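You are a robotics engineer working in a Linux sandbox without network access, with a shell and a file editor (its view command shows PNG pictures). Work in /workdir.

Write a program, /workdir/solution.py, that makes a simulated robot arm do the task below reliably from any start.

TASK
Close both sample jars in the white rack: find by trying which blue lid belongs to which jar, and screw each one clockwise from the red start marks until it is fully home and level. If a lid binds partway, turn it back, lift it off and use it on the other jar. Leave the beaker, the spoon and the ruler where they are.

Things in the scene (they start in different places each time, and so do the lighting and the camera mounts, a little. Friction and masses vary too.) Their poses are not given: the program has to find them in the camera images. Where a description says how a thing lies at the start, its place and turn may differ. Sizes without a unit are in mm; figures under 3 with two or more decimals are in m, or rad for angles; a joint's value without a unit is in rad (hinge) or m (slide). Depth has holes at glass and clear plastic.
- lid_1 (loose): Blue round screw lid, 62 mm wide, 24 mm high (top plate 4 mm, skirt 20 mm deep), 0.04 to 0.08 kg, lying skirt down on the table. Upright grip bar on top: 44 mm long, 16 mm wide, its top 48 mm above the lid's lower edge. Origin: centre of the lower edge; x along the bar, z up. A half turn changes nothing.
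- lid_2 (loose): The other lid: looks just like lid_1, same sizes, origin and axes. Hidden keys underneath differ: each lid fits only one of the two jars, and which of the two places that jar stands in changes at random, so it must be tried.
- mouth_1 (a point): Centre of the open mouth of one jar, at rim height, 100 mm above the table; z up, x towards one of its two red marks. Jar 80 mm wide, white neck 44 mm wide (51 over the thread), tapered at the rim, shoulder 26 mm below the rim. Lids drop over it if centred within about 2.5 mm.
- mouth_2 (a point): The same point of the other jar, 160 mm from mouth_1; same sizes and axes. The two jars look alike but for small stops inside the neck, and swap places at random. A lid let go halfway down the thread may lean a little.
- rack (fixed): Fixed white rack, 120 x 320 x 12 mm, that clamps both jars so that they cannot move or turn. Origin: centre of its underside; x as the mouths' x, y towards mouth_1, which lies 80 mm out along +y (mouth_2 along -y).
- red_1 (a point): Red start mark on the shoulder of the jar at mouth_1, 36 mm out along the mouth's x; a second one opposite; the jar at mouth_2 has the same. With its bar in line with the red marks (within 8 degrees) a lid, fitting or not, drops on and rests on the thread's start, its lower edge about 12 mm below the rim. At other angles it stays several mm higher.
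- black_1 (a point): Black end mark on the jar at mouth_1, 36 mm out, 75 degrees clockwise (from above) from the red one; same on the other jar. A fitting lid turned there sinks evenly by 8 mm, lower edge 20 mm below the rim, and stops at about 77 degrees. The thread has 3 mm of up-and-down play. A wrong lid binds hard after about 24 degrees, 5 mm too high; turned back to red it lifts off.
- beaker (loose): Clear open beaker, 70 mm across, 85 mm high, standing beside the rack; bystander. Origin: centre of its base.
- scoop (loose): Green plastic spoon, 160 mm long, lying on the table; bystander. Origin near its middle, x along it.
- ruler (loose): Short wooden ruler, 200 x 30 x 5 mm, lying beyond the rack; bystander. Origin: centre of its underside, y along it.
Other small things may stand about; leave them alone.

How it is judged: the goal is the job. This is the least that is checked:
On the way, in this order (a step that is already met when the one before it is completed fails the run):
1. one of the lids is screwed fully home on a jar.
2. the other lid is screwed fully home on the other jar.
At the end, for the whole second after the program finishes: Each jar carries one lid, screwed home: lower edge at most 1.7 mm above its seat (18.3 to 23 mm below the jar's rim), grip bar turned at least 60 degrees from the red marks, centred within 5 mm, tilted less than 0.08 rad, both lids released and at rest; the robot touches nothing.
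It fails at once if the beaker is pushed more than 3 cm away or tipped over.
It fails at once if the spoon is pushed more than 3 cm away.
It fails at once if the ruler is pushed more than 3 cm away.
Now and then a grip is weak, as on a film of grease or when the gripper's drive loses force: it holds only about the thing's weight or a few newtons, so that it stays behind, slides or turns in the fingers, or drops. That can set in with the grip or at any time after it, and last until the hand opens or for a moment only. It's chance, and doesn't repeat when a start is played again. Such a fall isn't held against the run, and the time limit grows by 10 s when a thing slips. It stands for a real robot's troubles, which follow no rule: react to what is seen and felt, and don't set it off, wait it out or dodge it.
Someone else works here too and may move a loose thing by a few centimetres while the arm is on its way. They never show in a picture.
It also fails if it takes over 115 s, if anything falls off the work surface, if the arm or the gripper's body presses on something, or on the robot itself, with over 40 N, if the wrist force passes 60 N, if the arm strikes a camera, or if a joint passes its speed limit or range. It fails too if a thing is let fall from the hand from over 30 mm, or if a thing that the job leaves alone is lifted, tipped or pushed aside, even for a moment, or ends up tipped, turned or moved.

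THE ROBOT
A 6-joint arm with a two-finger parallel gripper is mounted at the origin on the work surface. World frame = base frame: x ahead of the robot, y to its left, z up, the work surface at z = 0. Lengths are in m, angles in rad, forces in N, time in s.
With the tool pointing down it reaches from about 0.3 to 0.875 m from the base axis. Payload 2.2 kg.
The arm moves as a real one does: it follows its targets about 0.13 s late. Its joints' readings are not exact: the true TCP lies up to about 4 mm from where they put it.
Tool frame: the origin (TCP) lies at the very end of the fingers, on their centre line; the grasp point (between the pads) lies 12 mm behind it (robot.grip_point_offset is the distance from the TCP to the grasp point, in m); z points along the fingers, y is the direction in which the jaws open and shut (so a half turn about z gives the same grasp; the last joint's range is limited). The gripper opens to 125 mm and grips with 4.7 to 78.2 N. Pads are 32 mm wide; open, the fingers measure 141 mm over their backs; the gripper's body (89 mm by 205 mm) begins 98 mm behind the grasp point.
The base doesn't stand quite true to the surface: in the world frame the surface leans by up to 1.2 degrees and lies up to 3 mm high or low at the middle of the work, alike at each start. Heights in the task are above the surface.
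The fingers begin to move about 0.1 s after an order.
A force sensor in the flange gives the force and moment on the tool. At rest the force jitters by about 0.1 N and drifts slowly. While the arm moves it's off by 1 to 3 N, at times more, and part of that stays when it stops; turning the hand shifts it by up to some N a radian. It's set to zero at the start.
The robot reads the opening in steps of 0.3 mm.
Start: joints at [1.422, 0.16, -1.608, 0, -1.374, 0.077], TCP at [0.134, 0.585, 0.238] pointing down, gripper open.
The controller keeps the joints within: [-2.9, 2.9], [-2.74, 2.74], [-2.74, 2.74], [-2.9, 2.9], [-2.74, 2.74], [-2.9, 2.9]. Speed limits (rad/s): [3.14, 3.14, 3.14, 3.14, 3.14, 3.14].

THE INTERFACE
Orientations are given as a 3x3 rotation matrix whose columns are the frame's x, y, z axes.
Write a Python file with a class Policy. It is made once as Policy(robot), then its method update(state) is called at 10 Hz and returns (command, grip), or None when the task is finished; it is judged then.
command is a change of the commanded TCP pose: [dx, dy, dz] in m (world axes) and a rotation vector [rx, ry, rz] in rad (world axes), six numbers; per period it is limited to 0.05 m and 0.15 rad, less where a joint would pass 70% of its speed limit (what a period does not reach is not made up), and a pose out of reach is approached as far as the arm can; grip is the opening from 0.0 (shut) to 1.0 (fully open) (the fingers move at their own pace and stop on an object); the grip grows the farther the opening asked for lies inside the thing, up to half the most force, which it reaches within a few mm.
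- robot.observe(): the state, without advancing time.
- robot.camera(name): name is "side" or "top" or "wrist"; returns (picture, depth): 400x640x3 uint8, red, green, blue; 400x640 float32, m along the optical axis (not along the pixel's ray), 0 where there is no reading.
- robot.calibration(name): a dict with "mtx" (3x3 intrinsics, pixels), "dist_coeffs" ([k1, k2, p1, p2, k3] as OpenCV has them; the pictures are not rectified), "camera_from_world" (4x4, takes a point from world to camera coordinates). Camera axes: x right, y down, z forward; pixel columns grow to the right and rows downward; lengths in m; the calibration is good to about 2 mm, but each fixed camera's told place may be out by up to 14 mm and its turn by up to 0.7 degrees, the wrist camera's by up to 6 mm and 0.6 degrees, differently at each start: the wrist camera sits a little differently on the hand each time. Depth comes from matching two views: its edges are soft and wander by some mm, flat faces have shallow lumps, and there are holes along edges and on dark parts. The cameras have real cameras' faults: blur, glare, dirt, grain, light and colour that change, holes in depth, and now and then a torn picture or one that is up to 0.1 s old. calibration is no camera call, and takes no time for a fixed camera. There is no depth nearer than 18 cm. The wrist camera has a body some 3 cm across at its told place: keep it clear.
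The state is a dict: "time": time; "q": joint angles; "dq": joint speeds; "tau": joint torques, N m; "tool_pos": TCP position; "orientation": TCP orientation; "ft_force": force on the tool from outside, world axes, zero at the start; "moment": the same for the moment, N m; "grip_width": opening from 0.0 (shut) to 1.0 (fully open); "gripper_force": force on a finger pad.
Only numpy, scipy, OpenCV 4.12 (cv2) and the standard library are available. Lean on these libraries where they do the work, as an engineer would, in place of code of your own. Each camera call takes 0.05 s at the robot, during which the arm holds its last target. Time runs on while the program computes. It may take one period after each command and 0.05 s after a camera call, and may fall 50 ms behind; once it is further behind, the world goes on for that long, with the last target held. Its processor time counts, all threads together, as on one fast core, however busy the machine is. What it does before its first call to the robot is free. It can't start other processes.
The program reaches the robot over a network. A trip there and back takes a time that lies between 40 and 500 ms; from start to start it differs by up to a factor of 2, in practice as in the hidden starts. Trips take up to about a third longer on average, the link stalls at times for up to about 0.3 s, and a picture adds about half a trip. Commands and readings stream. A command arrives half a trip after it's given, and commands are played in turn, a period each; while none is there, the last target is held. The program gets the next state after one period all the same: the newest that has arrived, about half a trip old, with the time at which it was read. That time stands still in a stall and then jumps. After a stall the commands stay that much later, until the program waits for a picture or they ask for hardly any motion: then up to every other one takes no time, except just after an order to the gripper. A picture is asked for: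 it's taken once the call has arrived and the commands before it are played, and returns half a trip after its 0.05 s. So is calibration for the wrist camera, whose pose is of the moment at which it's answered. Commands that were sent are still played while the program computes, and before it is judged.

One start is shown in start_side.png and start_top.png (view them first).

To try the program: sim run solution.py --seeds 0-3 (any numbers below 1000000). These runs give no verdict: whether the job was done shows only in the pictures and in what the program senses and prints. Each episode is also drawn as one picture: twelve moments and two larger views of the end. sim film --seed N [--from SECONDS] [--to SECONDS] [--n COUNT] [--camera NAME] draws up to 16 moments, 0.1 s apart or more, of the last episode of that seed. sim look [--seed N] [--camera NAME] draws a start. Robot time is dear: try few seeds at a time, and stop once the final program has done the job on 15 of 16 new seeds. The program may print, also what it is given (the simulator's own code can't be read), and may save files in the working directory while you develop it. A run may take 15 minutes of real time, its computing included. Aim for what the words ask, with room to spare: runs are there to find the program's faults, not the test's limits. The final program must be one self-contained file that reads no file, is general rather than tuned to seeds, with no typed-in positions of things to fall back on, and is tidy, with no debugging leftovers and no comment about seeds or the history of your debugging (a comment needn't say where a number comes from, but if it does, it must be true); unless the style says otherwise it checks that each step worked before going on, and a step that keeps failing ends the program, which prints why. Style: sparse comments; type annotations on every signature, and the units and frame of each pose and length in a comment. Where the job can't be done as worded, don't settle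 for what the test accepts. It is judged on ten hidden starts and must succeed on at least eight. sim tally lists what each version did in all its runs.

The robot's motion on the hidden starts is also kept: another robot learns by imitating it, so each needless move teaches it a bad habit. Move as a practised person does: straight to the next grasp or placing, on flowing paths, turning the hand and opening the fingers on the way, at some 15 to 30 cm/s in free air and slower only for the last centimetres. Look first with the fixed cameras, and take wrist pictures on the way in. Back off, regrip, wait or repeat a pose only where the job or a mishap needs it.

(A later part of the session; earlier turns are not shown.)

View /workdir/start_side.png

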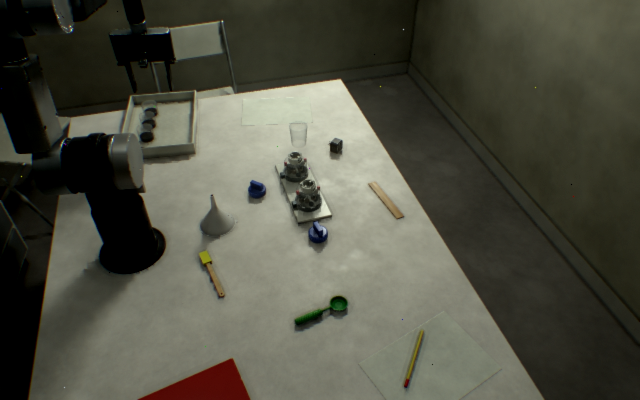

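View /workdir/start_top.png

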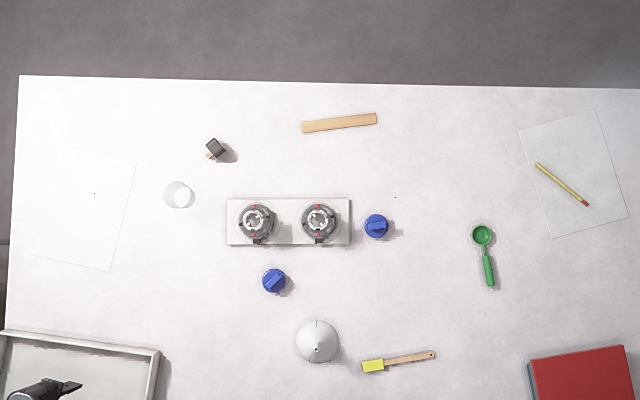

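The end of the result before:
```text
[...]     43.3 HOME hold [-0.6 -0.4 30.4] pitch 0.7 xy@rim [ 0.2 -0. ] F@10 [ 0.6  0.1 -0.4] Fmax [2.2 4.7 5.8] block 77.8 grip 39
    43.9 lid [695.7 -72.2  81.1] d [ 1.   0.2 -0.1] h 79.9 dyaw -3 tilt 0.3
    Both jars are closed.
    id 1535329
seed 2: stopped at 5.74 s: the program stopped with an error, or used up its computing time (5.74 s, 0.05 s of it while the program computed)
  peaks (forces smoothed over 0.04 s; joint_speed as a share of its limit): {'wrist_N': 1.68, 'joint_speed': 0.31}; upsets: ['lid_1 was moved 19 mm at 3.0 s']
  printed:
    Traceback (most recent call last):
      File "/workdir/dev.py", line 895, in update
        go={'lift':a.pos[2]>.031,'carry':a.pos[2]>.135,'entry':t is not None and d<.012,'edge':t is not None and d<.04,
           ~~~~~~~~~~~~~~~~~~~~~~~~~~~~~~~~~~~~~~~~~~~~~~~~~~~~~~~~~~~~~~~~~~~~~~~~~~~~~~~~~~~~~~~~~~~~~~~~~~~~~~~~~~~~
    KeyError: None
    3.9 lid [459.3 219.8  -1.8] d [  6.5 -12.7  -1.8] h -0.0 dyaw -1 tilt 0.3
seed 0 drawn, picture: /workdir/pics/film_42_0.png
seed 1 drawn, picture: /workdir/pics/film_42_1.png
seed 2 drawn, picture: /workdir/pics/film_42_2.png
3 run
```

```bash
cd /workdir; sim run solution.py --seeds 100-107 | cut -c1-200
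```

```text
seed 100: ran (31.22 s, 0.26 s of it while the program computed)
  peaks (forces smoothed over 0.04 s; joint_speed as a share of its limit): {'wrist_N': 9.89, 'joint_speed': 0.46}
  printed:
    The lid binds; it belongs to the other jar.
    Both jars are closed.
seed 101: ran (31.42 s, 0.39 s of it while the program computed)
  peaks (forces smoothed over 0.04 s; joint_speed as a share of its limit): {'wrist_N': 18.46, 'joint_speed': 0.49}
  printed:
    The lid binds; it belongs to the other jar.
    Both jars are closed.
seed 102: ran (26.68 s, 0.23 s of it while the program computed)
  peaks (forces smoothed over 0.04 s; joint_speed as a share of its limit): {'wrist_N': 7.21, 'joint_speed': 0.44}; upsets: ['lid_1 was moved 26 mm at 4.6 s']
  printed:
    Both jars are closed.
seed 103: ran (31.51 s, 0.31 s of it while the program computed)
  peaks (forces smoothed over 0.04 s; joint_speed as a share of its limit): {'wrist_N': 9.12, 'joint_speed': 0.42}; upsets: ['lid_1 was moved 18 mm at 3.3 s']
  printed:
    The lid binds; it belongs to the other jar.
    Both jars are closed.
seed 104: ran (26.58 s, 0.28 s of it while the program computed)
  peaks (forces smoothed over 0.04 s; joint_speed as a share of its limit): {'wrist_N': 7.59, 'joint_speed': 0.5}
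  printed:
    Both jars are closed.
seed 105: ran (26.51 s, 0.25 s of it while the program computed)
  peaks (forces smoothed over 0.04 s; joint_speed as a share of its limit): {'wrist_N': 5.9, 'joint_speed': 0.61}; upsets: ['lid_1 was moved 29 mm at 14.9 s']
  printed:
    Both jars are closed.
seed 106: ran (33.73 s, 0.1 s of it while the program computed)
  peaks (forces smoothed over 0.04 s; joint_speed as a share of its limit): {'wrist_N': 8.7, 'joint_speed': 0.47}
  printed:
    The lid is not in the fingers; picking it up again.
    The lid binds; it belongs to the other jar.
    Both jars are closed.
seed 107: ran (34.11 s, 0.17 s of it while the program computed)
  peaks (forces smoothed over 0.04 s; joint_speed as a share of its limit): {'wrist_N': 9.05, 'joint_speed': 0.55}
  printed:
    The lid is not in the fingers; picking it up again.
    The lid binds; it belongs to the other jar.
    Both jars are closed.
seed 100 drawn, picture: /workdir/pics/film_50_100.png
seed 101 drawn, picture: /workdir/pics/film_50_101.png
seed 102 drawn, picture: /workdir/pics/film_50_102.png
seed 103 drawn, picture: /workdir/pics/film_50_103.png
seed 104 drawn, picture: /workdir/pics/film_50_104.png
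seed 105 drawn, picture: /workdir/pics/film_50_105.png
seed 106 drawn, picture: /workdir/pics/film_50_106.png
seed 107 drawn, picture: /workdir/pics/film_50_107.png
8 run
```

```bash
cd /workdir; sim run solution.py --seeds 108-115 | cut -c1-200
python3 - <<'E'
import cv2,glob,numpy as np
T=[]
for s in range(100,116):
    I=cv2.imread(glob.glob(f'pics/film_*_{s}.png')[0])[675:];a=I[:350,100:480];b=I[80:430,720:1020].copy();o=np.hstack([a,b]);cv2.putText(o,str(s),(5,20),0,.7,(0,255,0),2);T.append(cv2.resize(o,None,fx=.72,fy=.72,interpolation=cv2.INTER_AREA))
cv2.imwrite('a.png',np.vstack([np.hstack(T[i:i+4]) for i in range(0,16,4)]))
E
```

View /workdir/a.png

View /workdir/pics/film_50_107.png

```text
seed 108: ran (32.65 s, 0.28 s of it while the program computed)
  peaks (forces smoothed over 0.04 s; joint_speed as a share of its limit): {'wrist_N': 9.81, 'joint_speed': 0.5}; upsets: ['lid_1 was moved 27 mm at 3.2 s']
  printed:
    The lid binds; it belongs to the other jar.
    Both jars are closed.
seed 109: ran (26.56 s, 0.21 s of it while the program computed)
  peaks (forces smoothed over 0.04 s; joint_speed as a share of its limit): {'wrist_N': 13.68, 'joint_speed': 0.44}
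  printed:
    Both jars are closed.
seed 110: ran (34.9 s, 0.29 s of it while the program computed)
  peaks (forces smoothed over 0.04 s; joint_speed as a share of its limit): {'wrist_N': 10.46, 'joint_speed': 0.4}
  printed:
    The lid binds; it belongs to the other jar.
    Both jars are closed.
seed 111: ran (29.33 s, 0.29 s of it while the program computed)
  peaks (forces smoothed over 0.04 s; joint_speed as a share of its limit): {'wrist_N': 4.66, 'joint_speed': 0.44}
  printed:
    Both jars are closed.
seed 112: ran (27.97 s, 0.1 s of it while the program computed)
  peaks (forces smoothed over 0.04 s; joint_speed as a share of its limit): {'wrist_N': 5.93, 'joint_speed': 0.48}
  printed:
    Both jars are closed.
seed 113: ran (27.32 s, 0.06 s of it while the program computed)
  peaks (forces smoothed over 0.04 s; joint_speed as a share of its limit): {'wrist_N': 14.71, 'joint_speed': 0.42}
  printed:
    Both jars are closed.
seed 114: ran (27.05 s, 0.07 s of it while the program computed)
  peaks (forces smoothed over 0.04 s; joint_speed as a share of its limit): {'wrist_N': 6.55, 'joint_speed': 0.61}
  printed:
    Both jars are closed.
seed 115: ran (27.72 s, 0.21 s of it while the program computed)
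  peaks (forces smoothed over 0.04 s; joint_speed as a share of its limit): {'wrist_N': 5.5, 'joint_speed': 0.53}
  printed:
    Both jars are closed.
seed 108 drawn, picture: /workdir/pics/film_58_108.png
seed 109 drawn, picture: /workdir/pics/film_58_109.png
seed 110 drawn, picture: /workdir/pics/film_58_110.png
seed 111 drawn, picture: /workdir/pics/film_58_111.png
seed 112 drawn, picture: /workdir/pics/film_58_112.png
seed 113 drawn, picture: /workdir/pics/film_58_113.png
seed 114 drawn, picture: /workdir/pics/film_58_114.png
seed 115 drawn, picture: /workdir/pics/film_58_115.png
8 run
```

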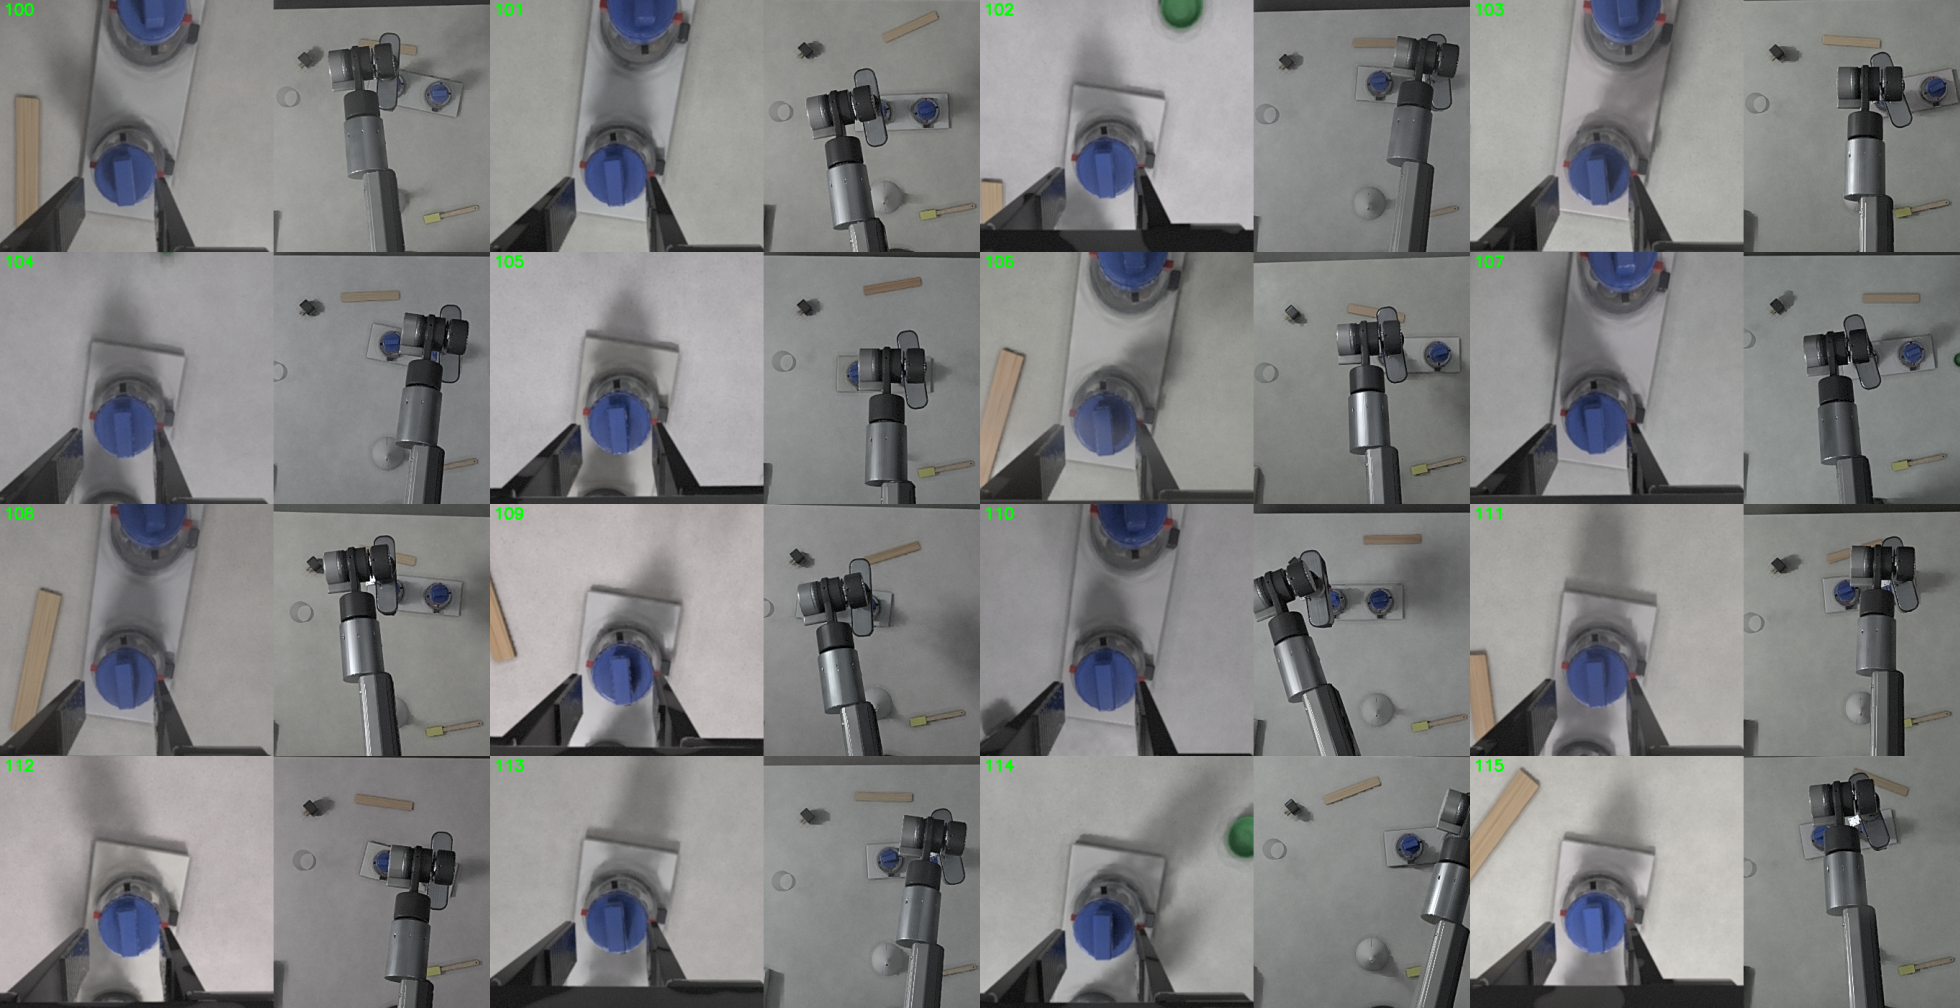

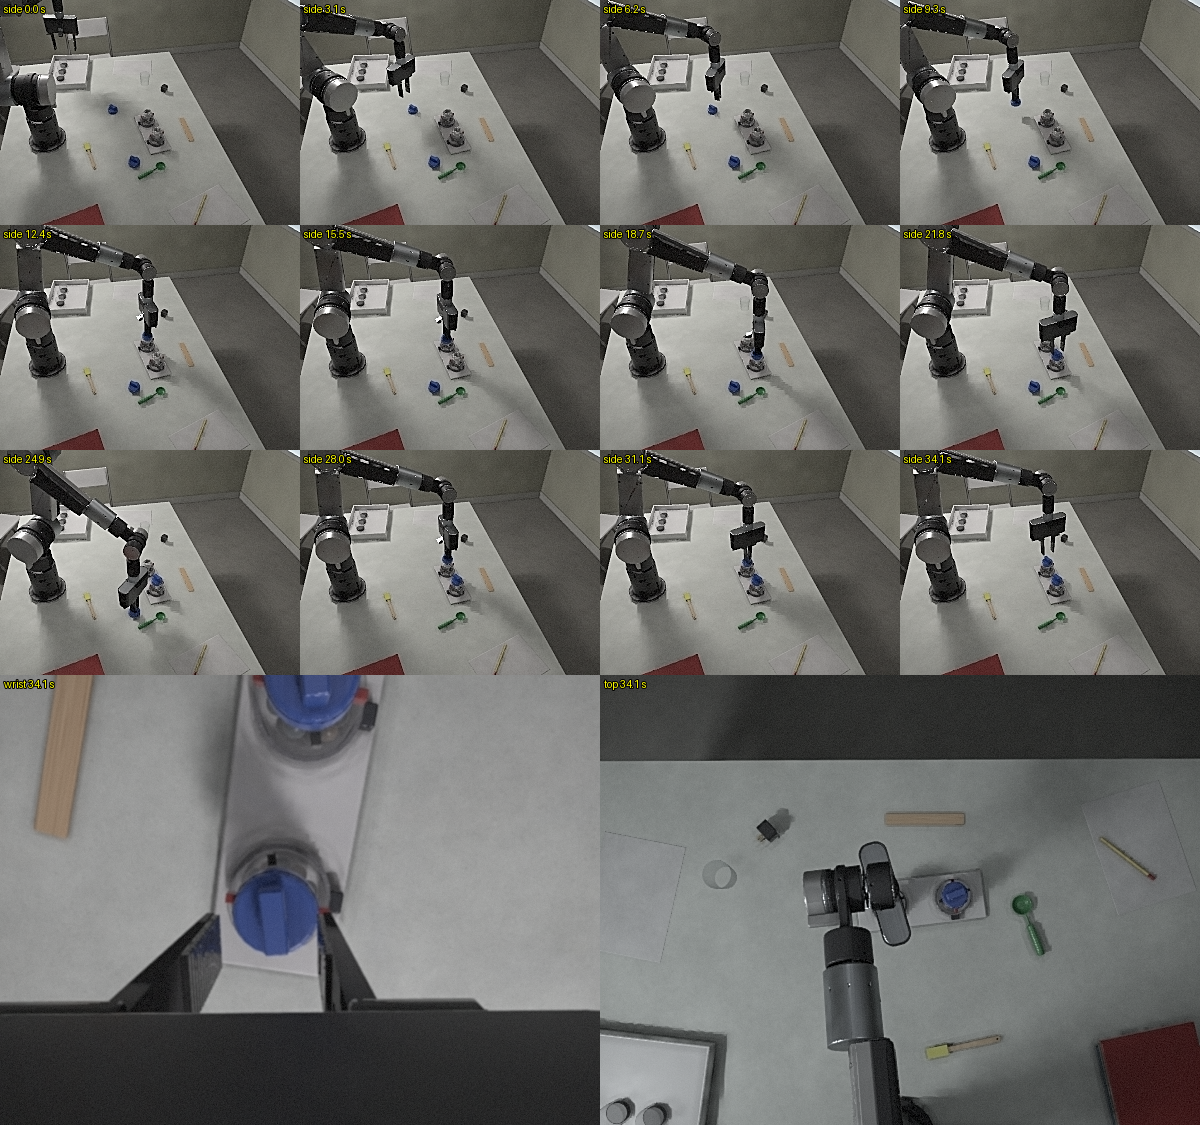

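```bash
cd /workdir; sim film --seed 106 --from 3.6 --to 8.1 --n 16 --camera wrist; sim film --seed 107 --from 3.6 --to 8.1 --n 16 --camera wrist; sim tally | tail -25; awk 'length>120' solution.py; grep -nE "DBG|seed|pickle|open\(" solution.py; python3 -m pyflakes solution.py 2>&1 | head -3; wc -l solution.py
```

```text
picture: /workdir/pics/part_0_106.png
picture: /workdir/pics/part_1_107.png
version 1, probe.py: 6 runs, on seeds 0-5; peak wrist force 0 N, highest fall 0 mm, largest shift of a thing to be left alone 0 mm
version 2, ex1.py: 2 runs, on seeds 0-1; peak wrist force 3 N, highest fall 0 mm, largest shift of a thing to be left alone 0 mm
version 3, ex2.py: 6 runs, on seeds 0-5; peak wrist force 3 N, highest fall 0 mm, largest shift of a thing to be left alone 0 mm
version 4, dev.py: 2 runs, on seeds 0-1; peak wrist force 10 N, highest fall 0 mm, largest shift of a thing to be left alone 0 mm
version 5, dev.py: 4 runs, on seeds 0-3; peak wrist force 14 N, highest fall 0 mm, largest shift of a thing to be left alone 0 mm
version 6, dev.py: 8 runs, on seeds 4-11; peak wrist force 22 N, highest fall 0 mm, largest shift of a thing to be left alone 0 mm
version 7, dev.py: 7 runs, on seeds 0-6; peak wrist force 17 N, highest fall 83 mm, largest shift of a thing to be left alone 0 mm
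version 8, dev.py: 4 runs, on seeds 0-3; peak wrist force 33 N, highest fall 16 mm, largest shift of a thing to be left alone 0 mm
version 9, dev.py: 3 runs, on seeds 0-2; peak wrist force 23 N, highest fall 6 mm, largest shift of a thing to be left alone 0 mm
version 10, solution.py as it stands: 16 runs, on seeds 100-115; peak wrist force 18 N, highest fall 0 mm, largest shift of a thing to be left alone 0 mm
840 solution.py
```

View /workdir/pics/part_0_106.png

View /workdir/pics/part_1_107.png

```bash
cd /workdir; sed -n '/^class Policy/,$p' solution.py; mkdir -p dev_files; mv base.py dbg.py dev.py ex?.py inj.py part1.py pl.py probe.py t?.py v.py v?.py a.png b.png data logs fail dev_files/; ls
```

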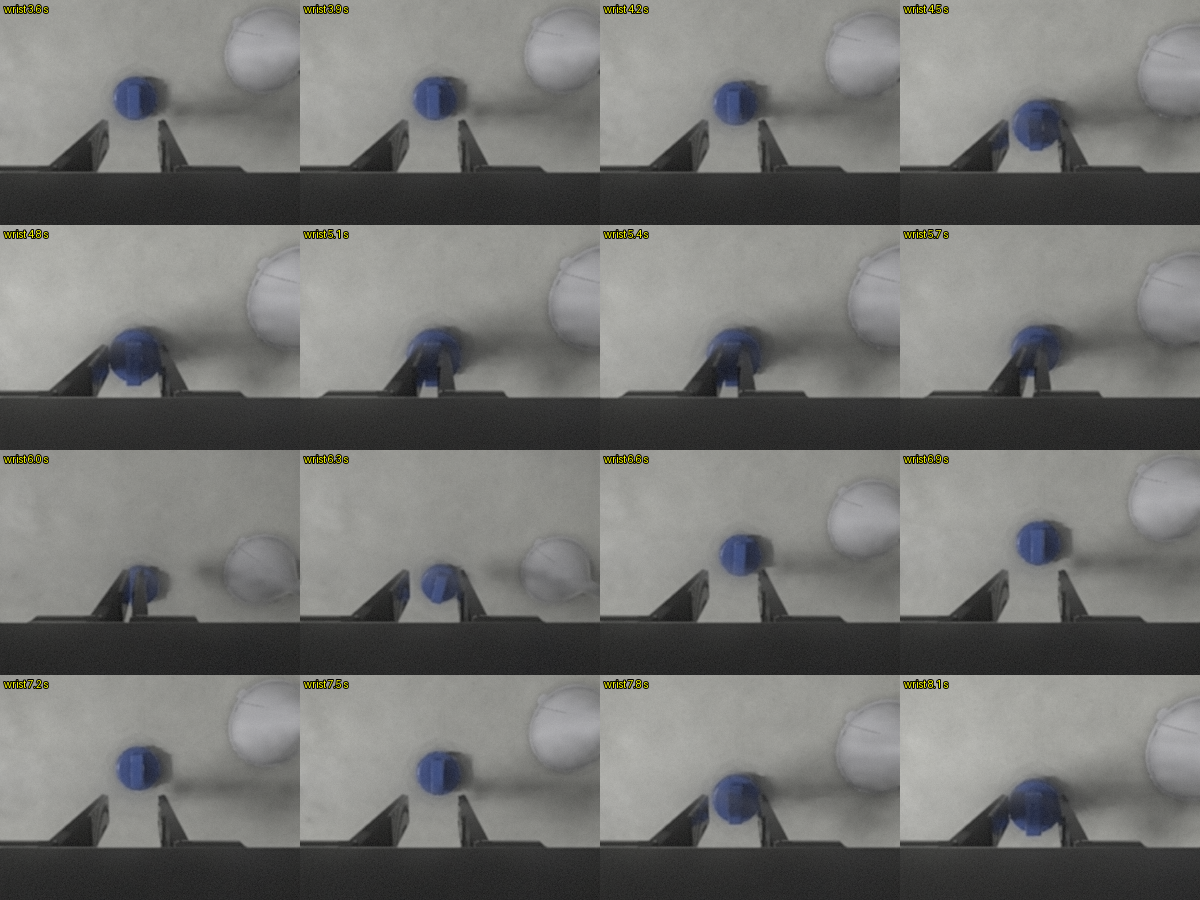

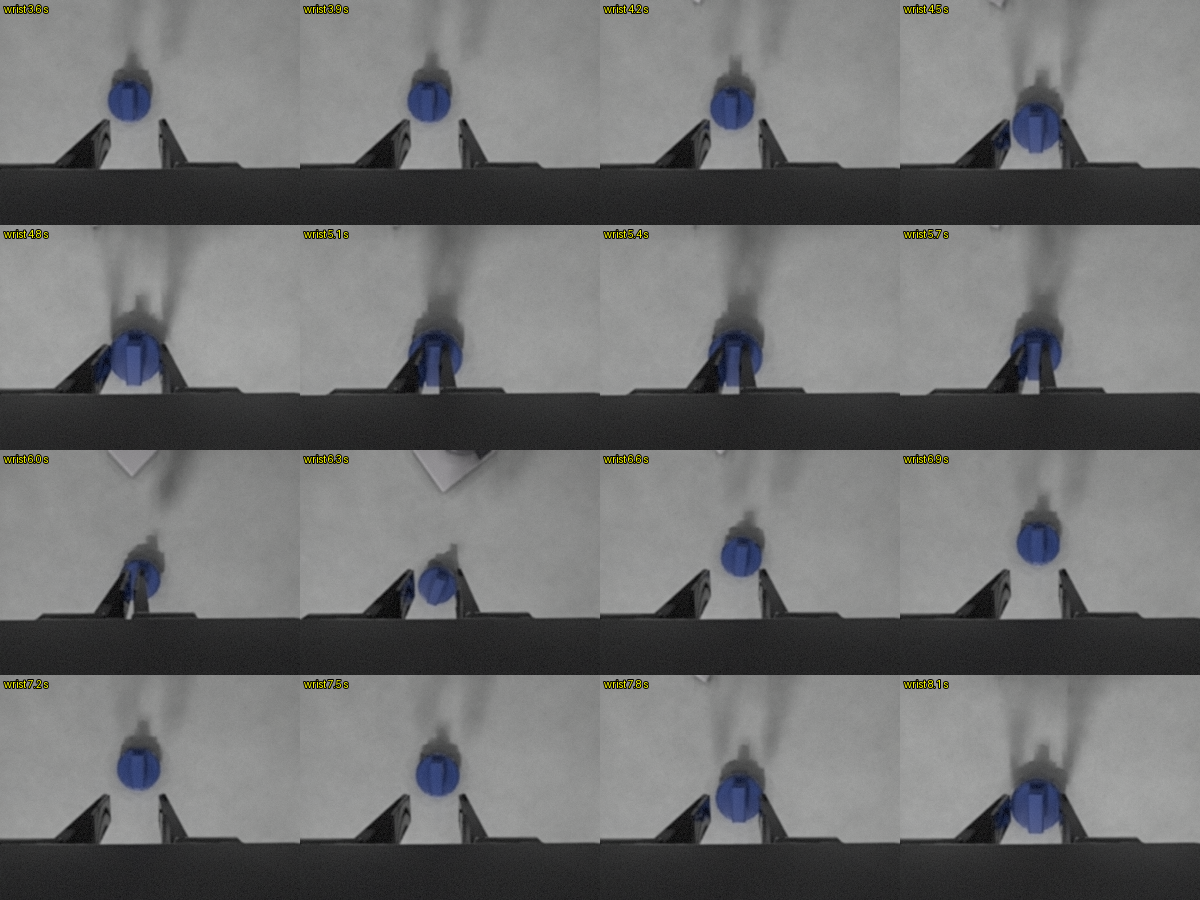

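```text
class Policy:
    def __init__(self, robot: Any) -> None:
        self.robot = robot
        self.arm: Arm
        self.lens: Lens
        self.mount = np.eye(4)  # wrist camera in the tool frame, m
        self.up = Z  # the table's normal, world
        self.clutter = np.empty((0, 3))  # points on tall things, m, world
        self.jars: list[Place] = []
        self.closed: list[Place] = []
        self.lids: list[Place] = []  # those not yet screwed on
        self.free_spot = np.zeros(3)  # where the lid in use first lay, m, world
        self.rack_measured = False
        self.lid_astray = False  # a dropped lid may lie on top of a jar
        self.steps: Steps[None] | None = None

    def update(self, state: dict[str, Any]) -> tuple[Array, float] | None:
        if self.steps is None:
            self.arm, self.steps = Arm(state), self.run()
        self.arm.state = state
        try:
            return next(self.steps, None)
        except Failure as reason:
            print(f"Stopped: {reason}.")
            return None

    def run(self) -> Steps[None]:
        self.look_from_above()
        self.calibrate_wrist()
        while self.lids:
            lid = nearest(self.lids, self.arm.pos)
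            self.closed.append((yield from self.use_lid(lid)))
            self.lids.remove(lid)
        yield from self.travel(self.arm.pos + 0.06 * self.up, self.arm.rot, leave=0.022)
        print("Both jars are closed.")

    def use_lid(self, lid: Place) -> Steps[Place]:
        """Tries the lid on the open jars, and returns the one that it closes."""
        untried: list[Place] = []
        for _ in range(7):
            untried = untried or [jar for jar in self.jars if jar not in self.closed]
            try:
                thread = None
                if self.arm.grip != SHUT:
                    yield from self.pick(lid)
                    thread = self.thread_under(lid, untried)
                thread = thread or (yield from self.set_on(nearest(untried, self.arm.pos)))
                if thread is None:
                    print("The lid caught on the neck; lining up again.")
                    continue
                outcome = yield from thread.tighten(may_bind=untried != [thread.jar])
                if outcome is Outcome.HOME:
                    if (yield from self.let_go_and_check(thread.jar)):
                        return thread.jar
                    print("The lid does not look home; starting it again.")
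                    yield from self.arm.squeeze()
                elif outcome is Outcome.BOUND:
                    print("The lid binds; it belongs to the other jar.")
                    untried = [jar for jar in untried if jar is not thread.jar]
                else:
                    print("The lid jammed; starting it again.")
                yield from thread.turn_back()
            except Dropped:
                print("The lid is not in the fingers; picking it up again.")
                self.note_drop(lid)
        raise Failure("the lid would not go home on a jar")

    def look_from_above(self) -> None:
        calibration = self.robot.calibration("top")
        lens, pose = Lens(calibration), np.linalg.inv(calibration["camera_from_world"])
        for _ in range(8):
            view = View(*self.robot.camera("top"), lens, pose)
            self.jars, self.lids = self.jars or survey_jars(view), survey_lids(view)
            if len(self.jars) == len(self.lids) == 2:
                height = view.heights()
                tall = ndimage.binary_opening((height > 0.06) & (height < 0.18))
                self.clutter = np.c_[view.points[tall][:, :2], height[tall]][::4]
                self.up = plane_normal(view.table())
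                return
        raise Failure(f"the top camera shows {len(self.jars)} jars and {len(self.lids)} lids")

    def calibrate_wrist(self) -> None:
        """Corrects the wrist camera's told place by where it sees the fingertips."""
        calibration = self.robot.calibration("wrist")
        self.lens = Lens(calibration)
        self.mount = np.linalg.inv(calibration["camera_from_world"] @ self.arm.sensed_pose())
        for _ in range(4):
            error = fingertip_error(View(*self.robot.camera("wrist"), self.lens, self.mount), self.arm.opening())
            if error is not None:
                self.mount[:3, 3] -= error
                return
        print("The fingertips cannot be made out; going on with the wrist camera's told place.")

    def wrist_view(self, settle: int = 2) -> Steps[View]:
        """A wrist picture in the world frame, after some periods for the arm to catch up."""
        yield from self.arm.hold(settle)
        picture, depth = self.robot.camera("wrist")
        self.arm.state = self.robot.observe()
        self.arm.check_grip()
        return View(picture, depth, self.lens, self.arm.sensed_pose() @ self.mount)

    def shift_survey(self, error: Array) -> None:
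        """Moves all that the top camera found by its error (m, world) at one place."""
        shift = error * [1, 1, 0]
        self.clutter = self.clutter + shift
        for place in self.jars + self.lids:
            place.pos = place.pos + shift

    def obstacles(self) -> Array:
        """Points (m, world) on top of everything tall."""
        circle = np.array([heading(yaw) for yaw in np.linspace(0, 2 * np.pi, 24)])
        points = [self.clutter]
        for jar in self.jars:
            top = HOME_HEIGHT + BAR_TOP if jar in self.closed else BAR_TOP * self.lid_astray
            points.append(jar.pos + 0.03 * circle + top * Z)
            points.append(jar.pos + 0.04 * circle + (MARK_HEIGHT - RIM_HEIGHT) * Z)
        return np.vstack(points)

    def cleared(self, pos: Array) -> Array:
        """A point (m, world), raised if need be to clear everything around it."""
        points = self.obstacles()
        top = np.max(points[:, 2] * (np.linalg.norm(points[:, :2] - pos[:2], axis=1) < 0.06))
        return np.r_[pos[:2], max(pos[2], top + 0.015)]

    def travel(self, pos: Array, rot: Array, leave: float = 0.0, arrive: float = 0.0,
               end_speed: float = 0.0) -> Steps[None]:
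        """Arcs to a TCP pose (m, world), straight along the fingers for leave and arrive (m) at the ends."""
        if not 0.27 < np.linalg.norm(pos[:2]) < 0.875:
            raise Failure("the next place is out of reach")
        if np.linalg.norm(pos - self.arm.pos) < 0.001:
            return
        hang = GRASP_HEIGHT * Z * (self.arm.grip == SHUT)
        path = arc(self.arm.pos - hang, pos - hang, -leave * self.arm.rot[:, 2], -arrive * rot[:, 2], self.obstacles())
        yield from self.arm.follow(path + hang, rot, leave, arrive, end_speed)

    def grasp_yaw(self, lid: Place) -> float:
        """Of the two grasps on the bar, the one with least turning from here to the jars."""
        yaws = nearest_half_turn(lid.yaw, bearing(lid.pos)) + np.array([-np.pi, 0, np.pi])
        yaws = yaws[np.abs(yaws - bearing(lid.pos)) < 2.0]
        turning = np.abs(yaws - bearing(self.arm.rot[:, 0])) + 1.6 * np.abs(yaws - self.jars[0].yaw)
        return float(yaws[turning.argmin()])

    def strays(self, view: View, lid: Place) -> list[Array]:
        """Origins (m, world) of the blue things in view that are not the other lid."""
        others = [jar.pos + HOME_HEIGHT * Z for jar in self.closed] + [o.pos for o in self.lids if o is not lid]
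        return [pos for pos in blue_things(view) if all(np.linalg.norm(pos - other) > 0.05 for other in others)]

    def pick(self, lid: Place) -> Steps[None]:
        """Looks at the lid on the way in, from higher up if it is not there, and grasps its bar."""
        self.arm.grip = OPEN
        yaw = self.grasp_yaw(lid)
        at_bar = any(np.linalg.norm(self.arm.pos - place.pos) < 0.07 for place in self.jars + [lid])
        height = 0.09
        for attempt in range(6):
            pos = self.cleared(lid.pos - 0.4 * height * heading(yaw) + height * Z)
            yield from self.travel(pos, hand_down(self.up, yaw), leave=0.022 if at_bar and not attempt else 0.0)
            view = yield from self.wrist_view()
            seen = find_lid(view, lid.pos, 0.06) if height < 0.15 else None
            if seen is not None:
                break
            strays = self.strays(view, lid)
            lid.pos = min(strays, key=lambda p: np.linalg.norm(p - lid.pos), default=lid.pos)
            height = 0.1 + 0.005 * attempt if strays else min(height + 0.12, 0.35)
        else:
            raise Failure("a lid is out of sight or does not lie bar up")
        if not self.lid_astray:
            self.free_spot = seen.pos
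        if not (self.rack_measured or self.lid_astray) and np.linalg.norm(seen.pos - lid.pos) < 0.032:
            self.shift_survey(seen.pos - lid.pos)
            self.up = self.up + plane_normal(view.table())
            self.up = self.up / np.linalg.norm(self.up)
        lid.pos, lid.yaw, self.lid_astray = seen.pos, seen.yaw, False
        off_plan = abs(nearest_half_turn(seen.yaw, yaw) - yaw) > 0.3
        lid.yaw = self.grasp_yaw(lid) if off_plan else nearest_half_turn(seen.yaw, yaw)
        normal = seen.normal if angle_between(seen.normal, self.up) > 0.07 else self.up
        yield from self.travel(lid.pos + GRASP_HEIGHT * normal, hand_down(normal, lid.yaw), arrive=0.022)
        yield from self.arm.squeeze()

    def note_drop(self, lid: Place) -> None:
        """Opens the fingers and guesses that the lid lies below where they lost it."""
        self.arm.grip, self.lid_astray = OPEN, True
        tool = self.arm.last_held
        jar = nearest(self.jars, tool[:3, 3])
        on_jar = np.linalg.norm((tool[:3, 3] - jar.pos)[:2]) < 0.04
        lid.pos = np.r_[tool[:2, 3], jar.pos[2] - (0.0 if on_jar else RIM_HEIGHT)]
        lid.yaw = bearing(tool[:3, 0])

    def thread_under(self, lid: Place, untried: list[Place]) -> Thread | None:
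        """The thread on which a regrasped lid already sits, unless it is to be lifted off."""
        jar = nearest(self.jars, lid.pos)
        turn = nearest_half_turn(jar.yaw - lid.yaw, BLACK_MARK / 2)
        if np.linalg.norm((lid.pos - jar.pos)[:2]) > 0.006 or (lid.pos - jar.pos)[2] > THREAD_START + 0.002:
            return None
        if jar not in untried and turn < 0.1:
            return None
        lid_pose = transform(upright(self.up, jar.yaw - turn), lid.pos)
        return Thread(self.arm, jar, self.up, np.linalg.inv(transform(self.arm.rot, self.arm.pos)) @ lid_pose, turn)

    def lid_in_tool(self, view: View) -> Array | None:
        """The held lid's 4x4 pose (m) in the tool frame; None unless it sits well in the fingers."""
        tool = self.arm.sensed_pose()
        held = find_lid(view, tool[:3, 3] - GRASP_HEIGHT * self.up, 0.025)
        if held is None:
            return None
        # The pads centre and square the bar: the lid can only pitch, and a sideways offset is half error.
        pitch = np.arcsin((held.normal - plane_normal(view.table()) + self.up) @ tool[:3, 0])
        offset = (held.pos - tool[:3, 3]) @ tool[:3, :3] * [1, 0.5, 1]
        if abs(pitch) > 0.2 or np.any(np.abs(offset - GRASP_HEIGHT * Z) > [0.014, 0.002, 0.01]):
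            return None
        return transform(Rotation.from_euler("yx", [pitch, np.pi]).as_matrix(), offset)

    def line_up(self, jar: Place) -> Steps[Array | None]:
        """Carries the lid to just short of the jar and measures both; returns what lid_in_tool finds."""
        away = self.arm.pos - jar.pos
        side = np.arctan2(away @ heading(jar.yaw - np.pi / 2), -away @ heading(jar.yaw))
        side = np.clip(side, -1.0, 1.0) if np.linalg.norm(away[:2]) > 0.03 else 0.0
        for attempt in range(5):
            pos = jar.pos - (0.08 + 0.008 * attempt) * heading(jar.yaw + side / (1 + attempt)) + 0.022 * Z
            yield from self.travel(self.cleared(pos) + GRASP_HEIGHT * Z, hand_down(self.up, jar.yaw),
                                   leave=0.0 if attempt else 0.018)
            view = yield from self.wrist_view()
            mouth, lid_in_tool = find_mouth(view, jar, self.up), self.lid_in_tool(view)
            if mouth is not None and (lid_in_tool is not None or attempt):
                break
        else:
            raise Failure("the wrist camera cannot make out the jar")
        if not self.rack_measured:
            self.shift_survey(mouth.pos - jar.pos)
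            self.rack_measured = True
        jar.pos, jar.yaw = mouth.pos, mouth.yaw
        return lid_in_tool

    def set_on(self, jar: Place) -> Steps[Thread | None]:
        """Sets the held lid on the start of the jar's thread; None if it catches on the way down."""
        lid_in_tool = yield from self.line_up(jar)
        if lid_in_tool is None:
            print("The lid has shifted in the fingers; setting it down.")
            yield from self.put_down()
            raise Dropped
        thread = Thread(self.arm, jar, self.up, lid_in_tool)
        height = 0.003
        yield from self.travel(*thread.tool_pose(height), arrive=0.004, end_speed=2 * ENTRY_SPEED)
        return thread if (yield from thread.enter(height)) else None

    def put_down(self) -> Steps[None]:
        """Lowers the lid where it first lay until it touches, however it hangs, and lets go."""
        force_zero = self.arm.state["ft_force"]
        lowest = self.free_spot + GRASP_HEIGHT * self.up
        yield from self.travel(lowest + 0.03 * self.up, self.arm.rot, leave=0.01, arrive=0.02, end_speed=ENTRY_SPEED)
        while self.arm.pos[2] > lowest[2] and (self.arm.state["ft_force"] - force_zero) @ self.up < 6:
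            yield from self.arm.step(self.arm.pos - ENTRY_SPEED * PERIOD * self.up, self.arm.rot)
        yield from self.arm.release()

    def let_go_and_check(self, jar: Place) -> Steps[bool]:
        """Opens the fingers and looks whether the lid sits home and level."""
        self.arm.grip = OPEN
        for settle in (3, 1, 1):
            view = yield from self.wrist_view(settle)
            lid = find_lid(view, jar.pos + HOME_HEIGHT * self.up, 0.02)
            if lid is None or self.arm.opening() < 2 * BAR_WIDTH:
                continue
            height = np.mean([(lid.pos - jar.pos) @ self.up, above_plane(lid.pos, view.table()) - RIM_HEIGHT])
            turned = nearest_half_turn(jar.yaw - lid.yaw, BLACK_MARK) > LEAST_TURN
            if height < HOME_HEIGHT + 0.0015 and turned and angle_between(lid.normal, self.up) < 0.06:
                return True
        return False
dev_files
pics
solution.py
start_side.png
start_top.png
```

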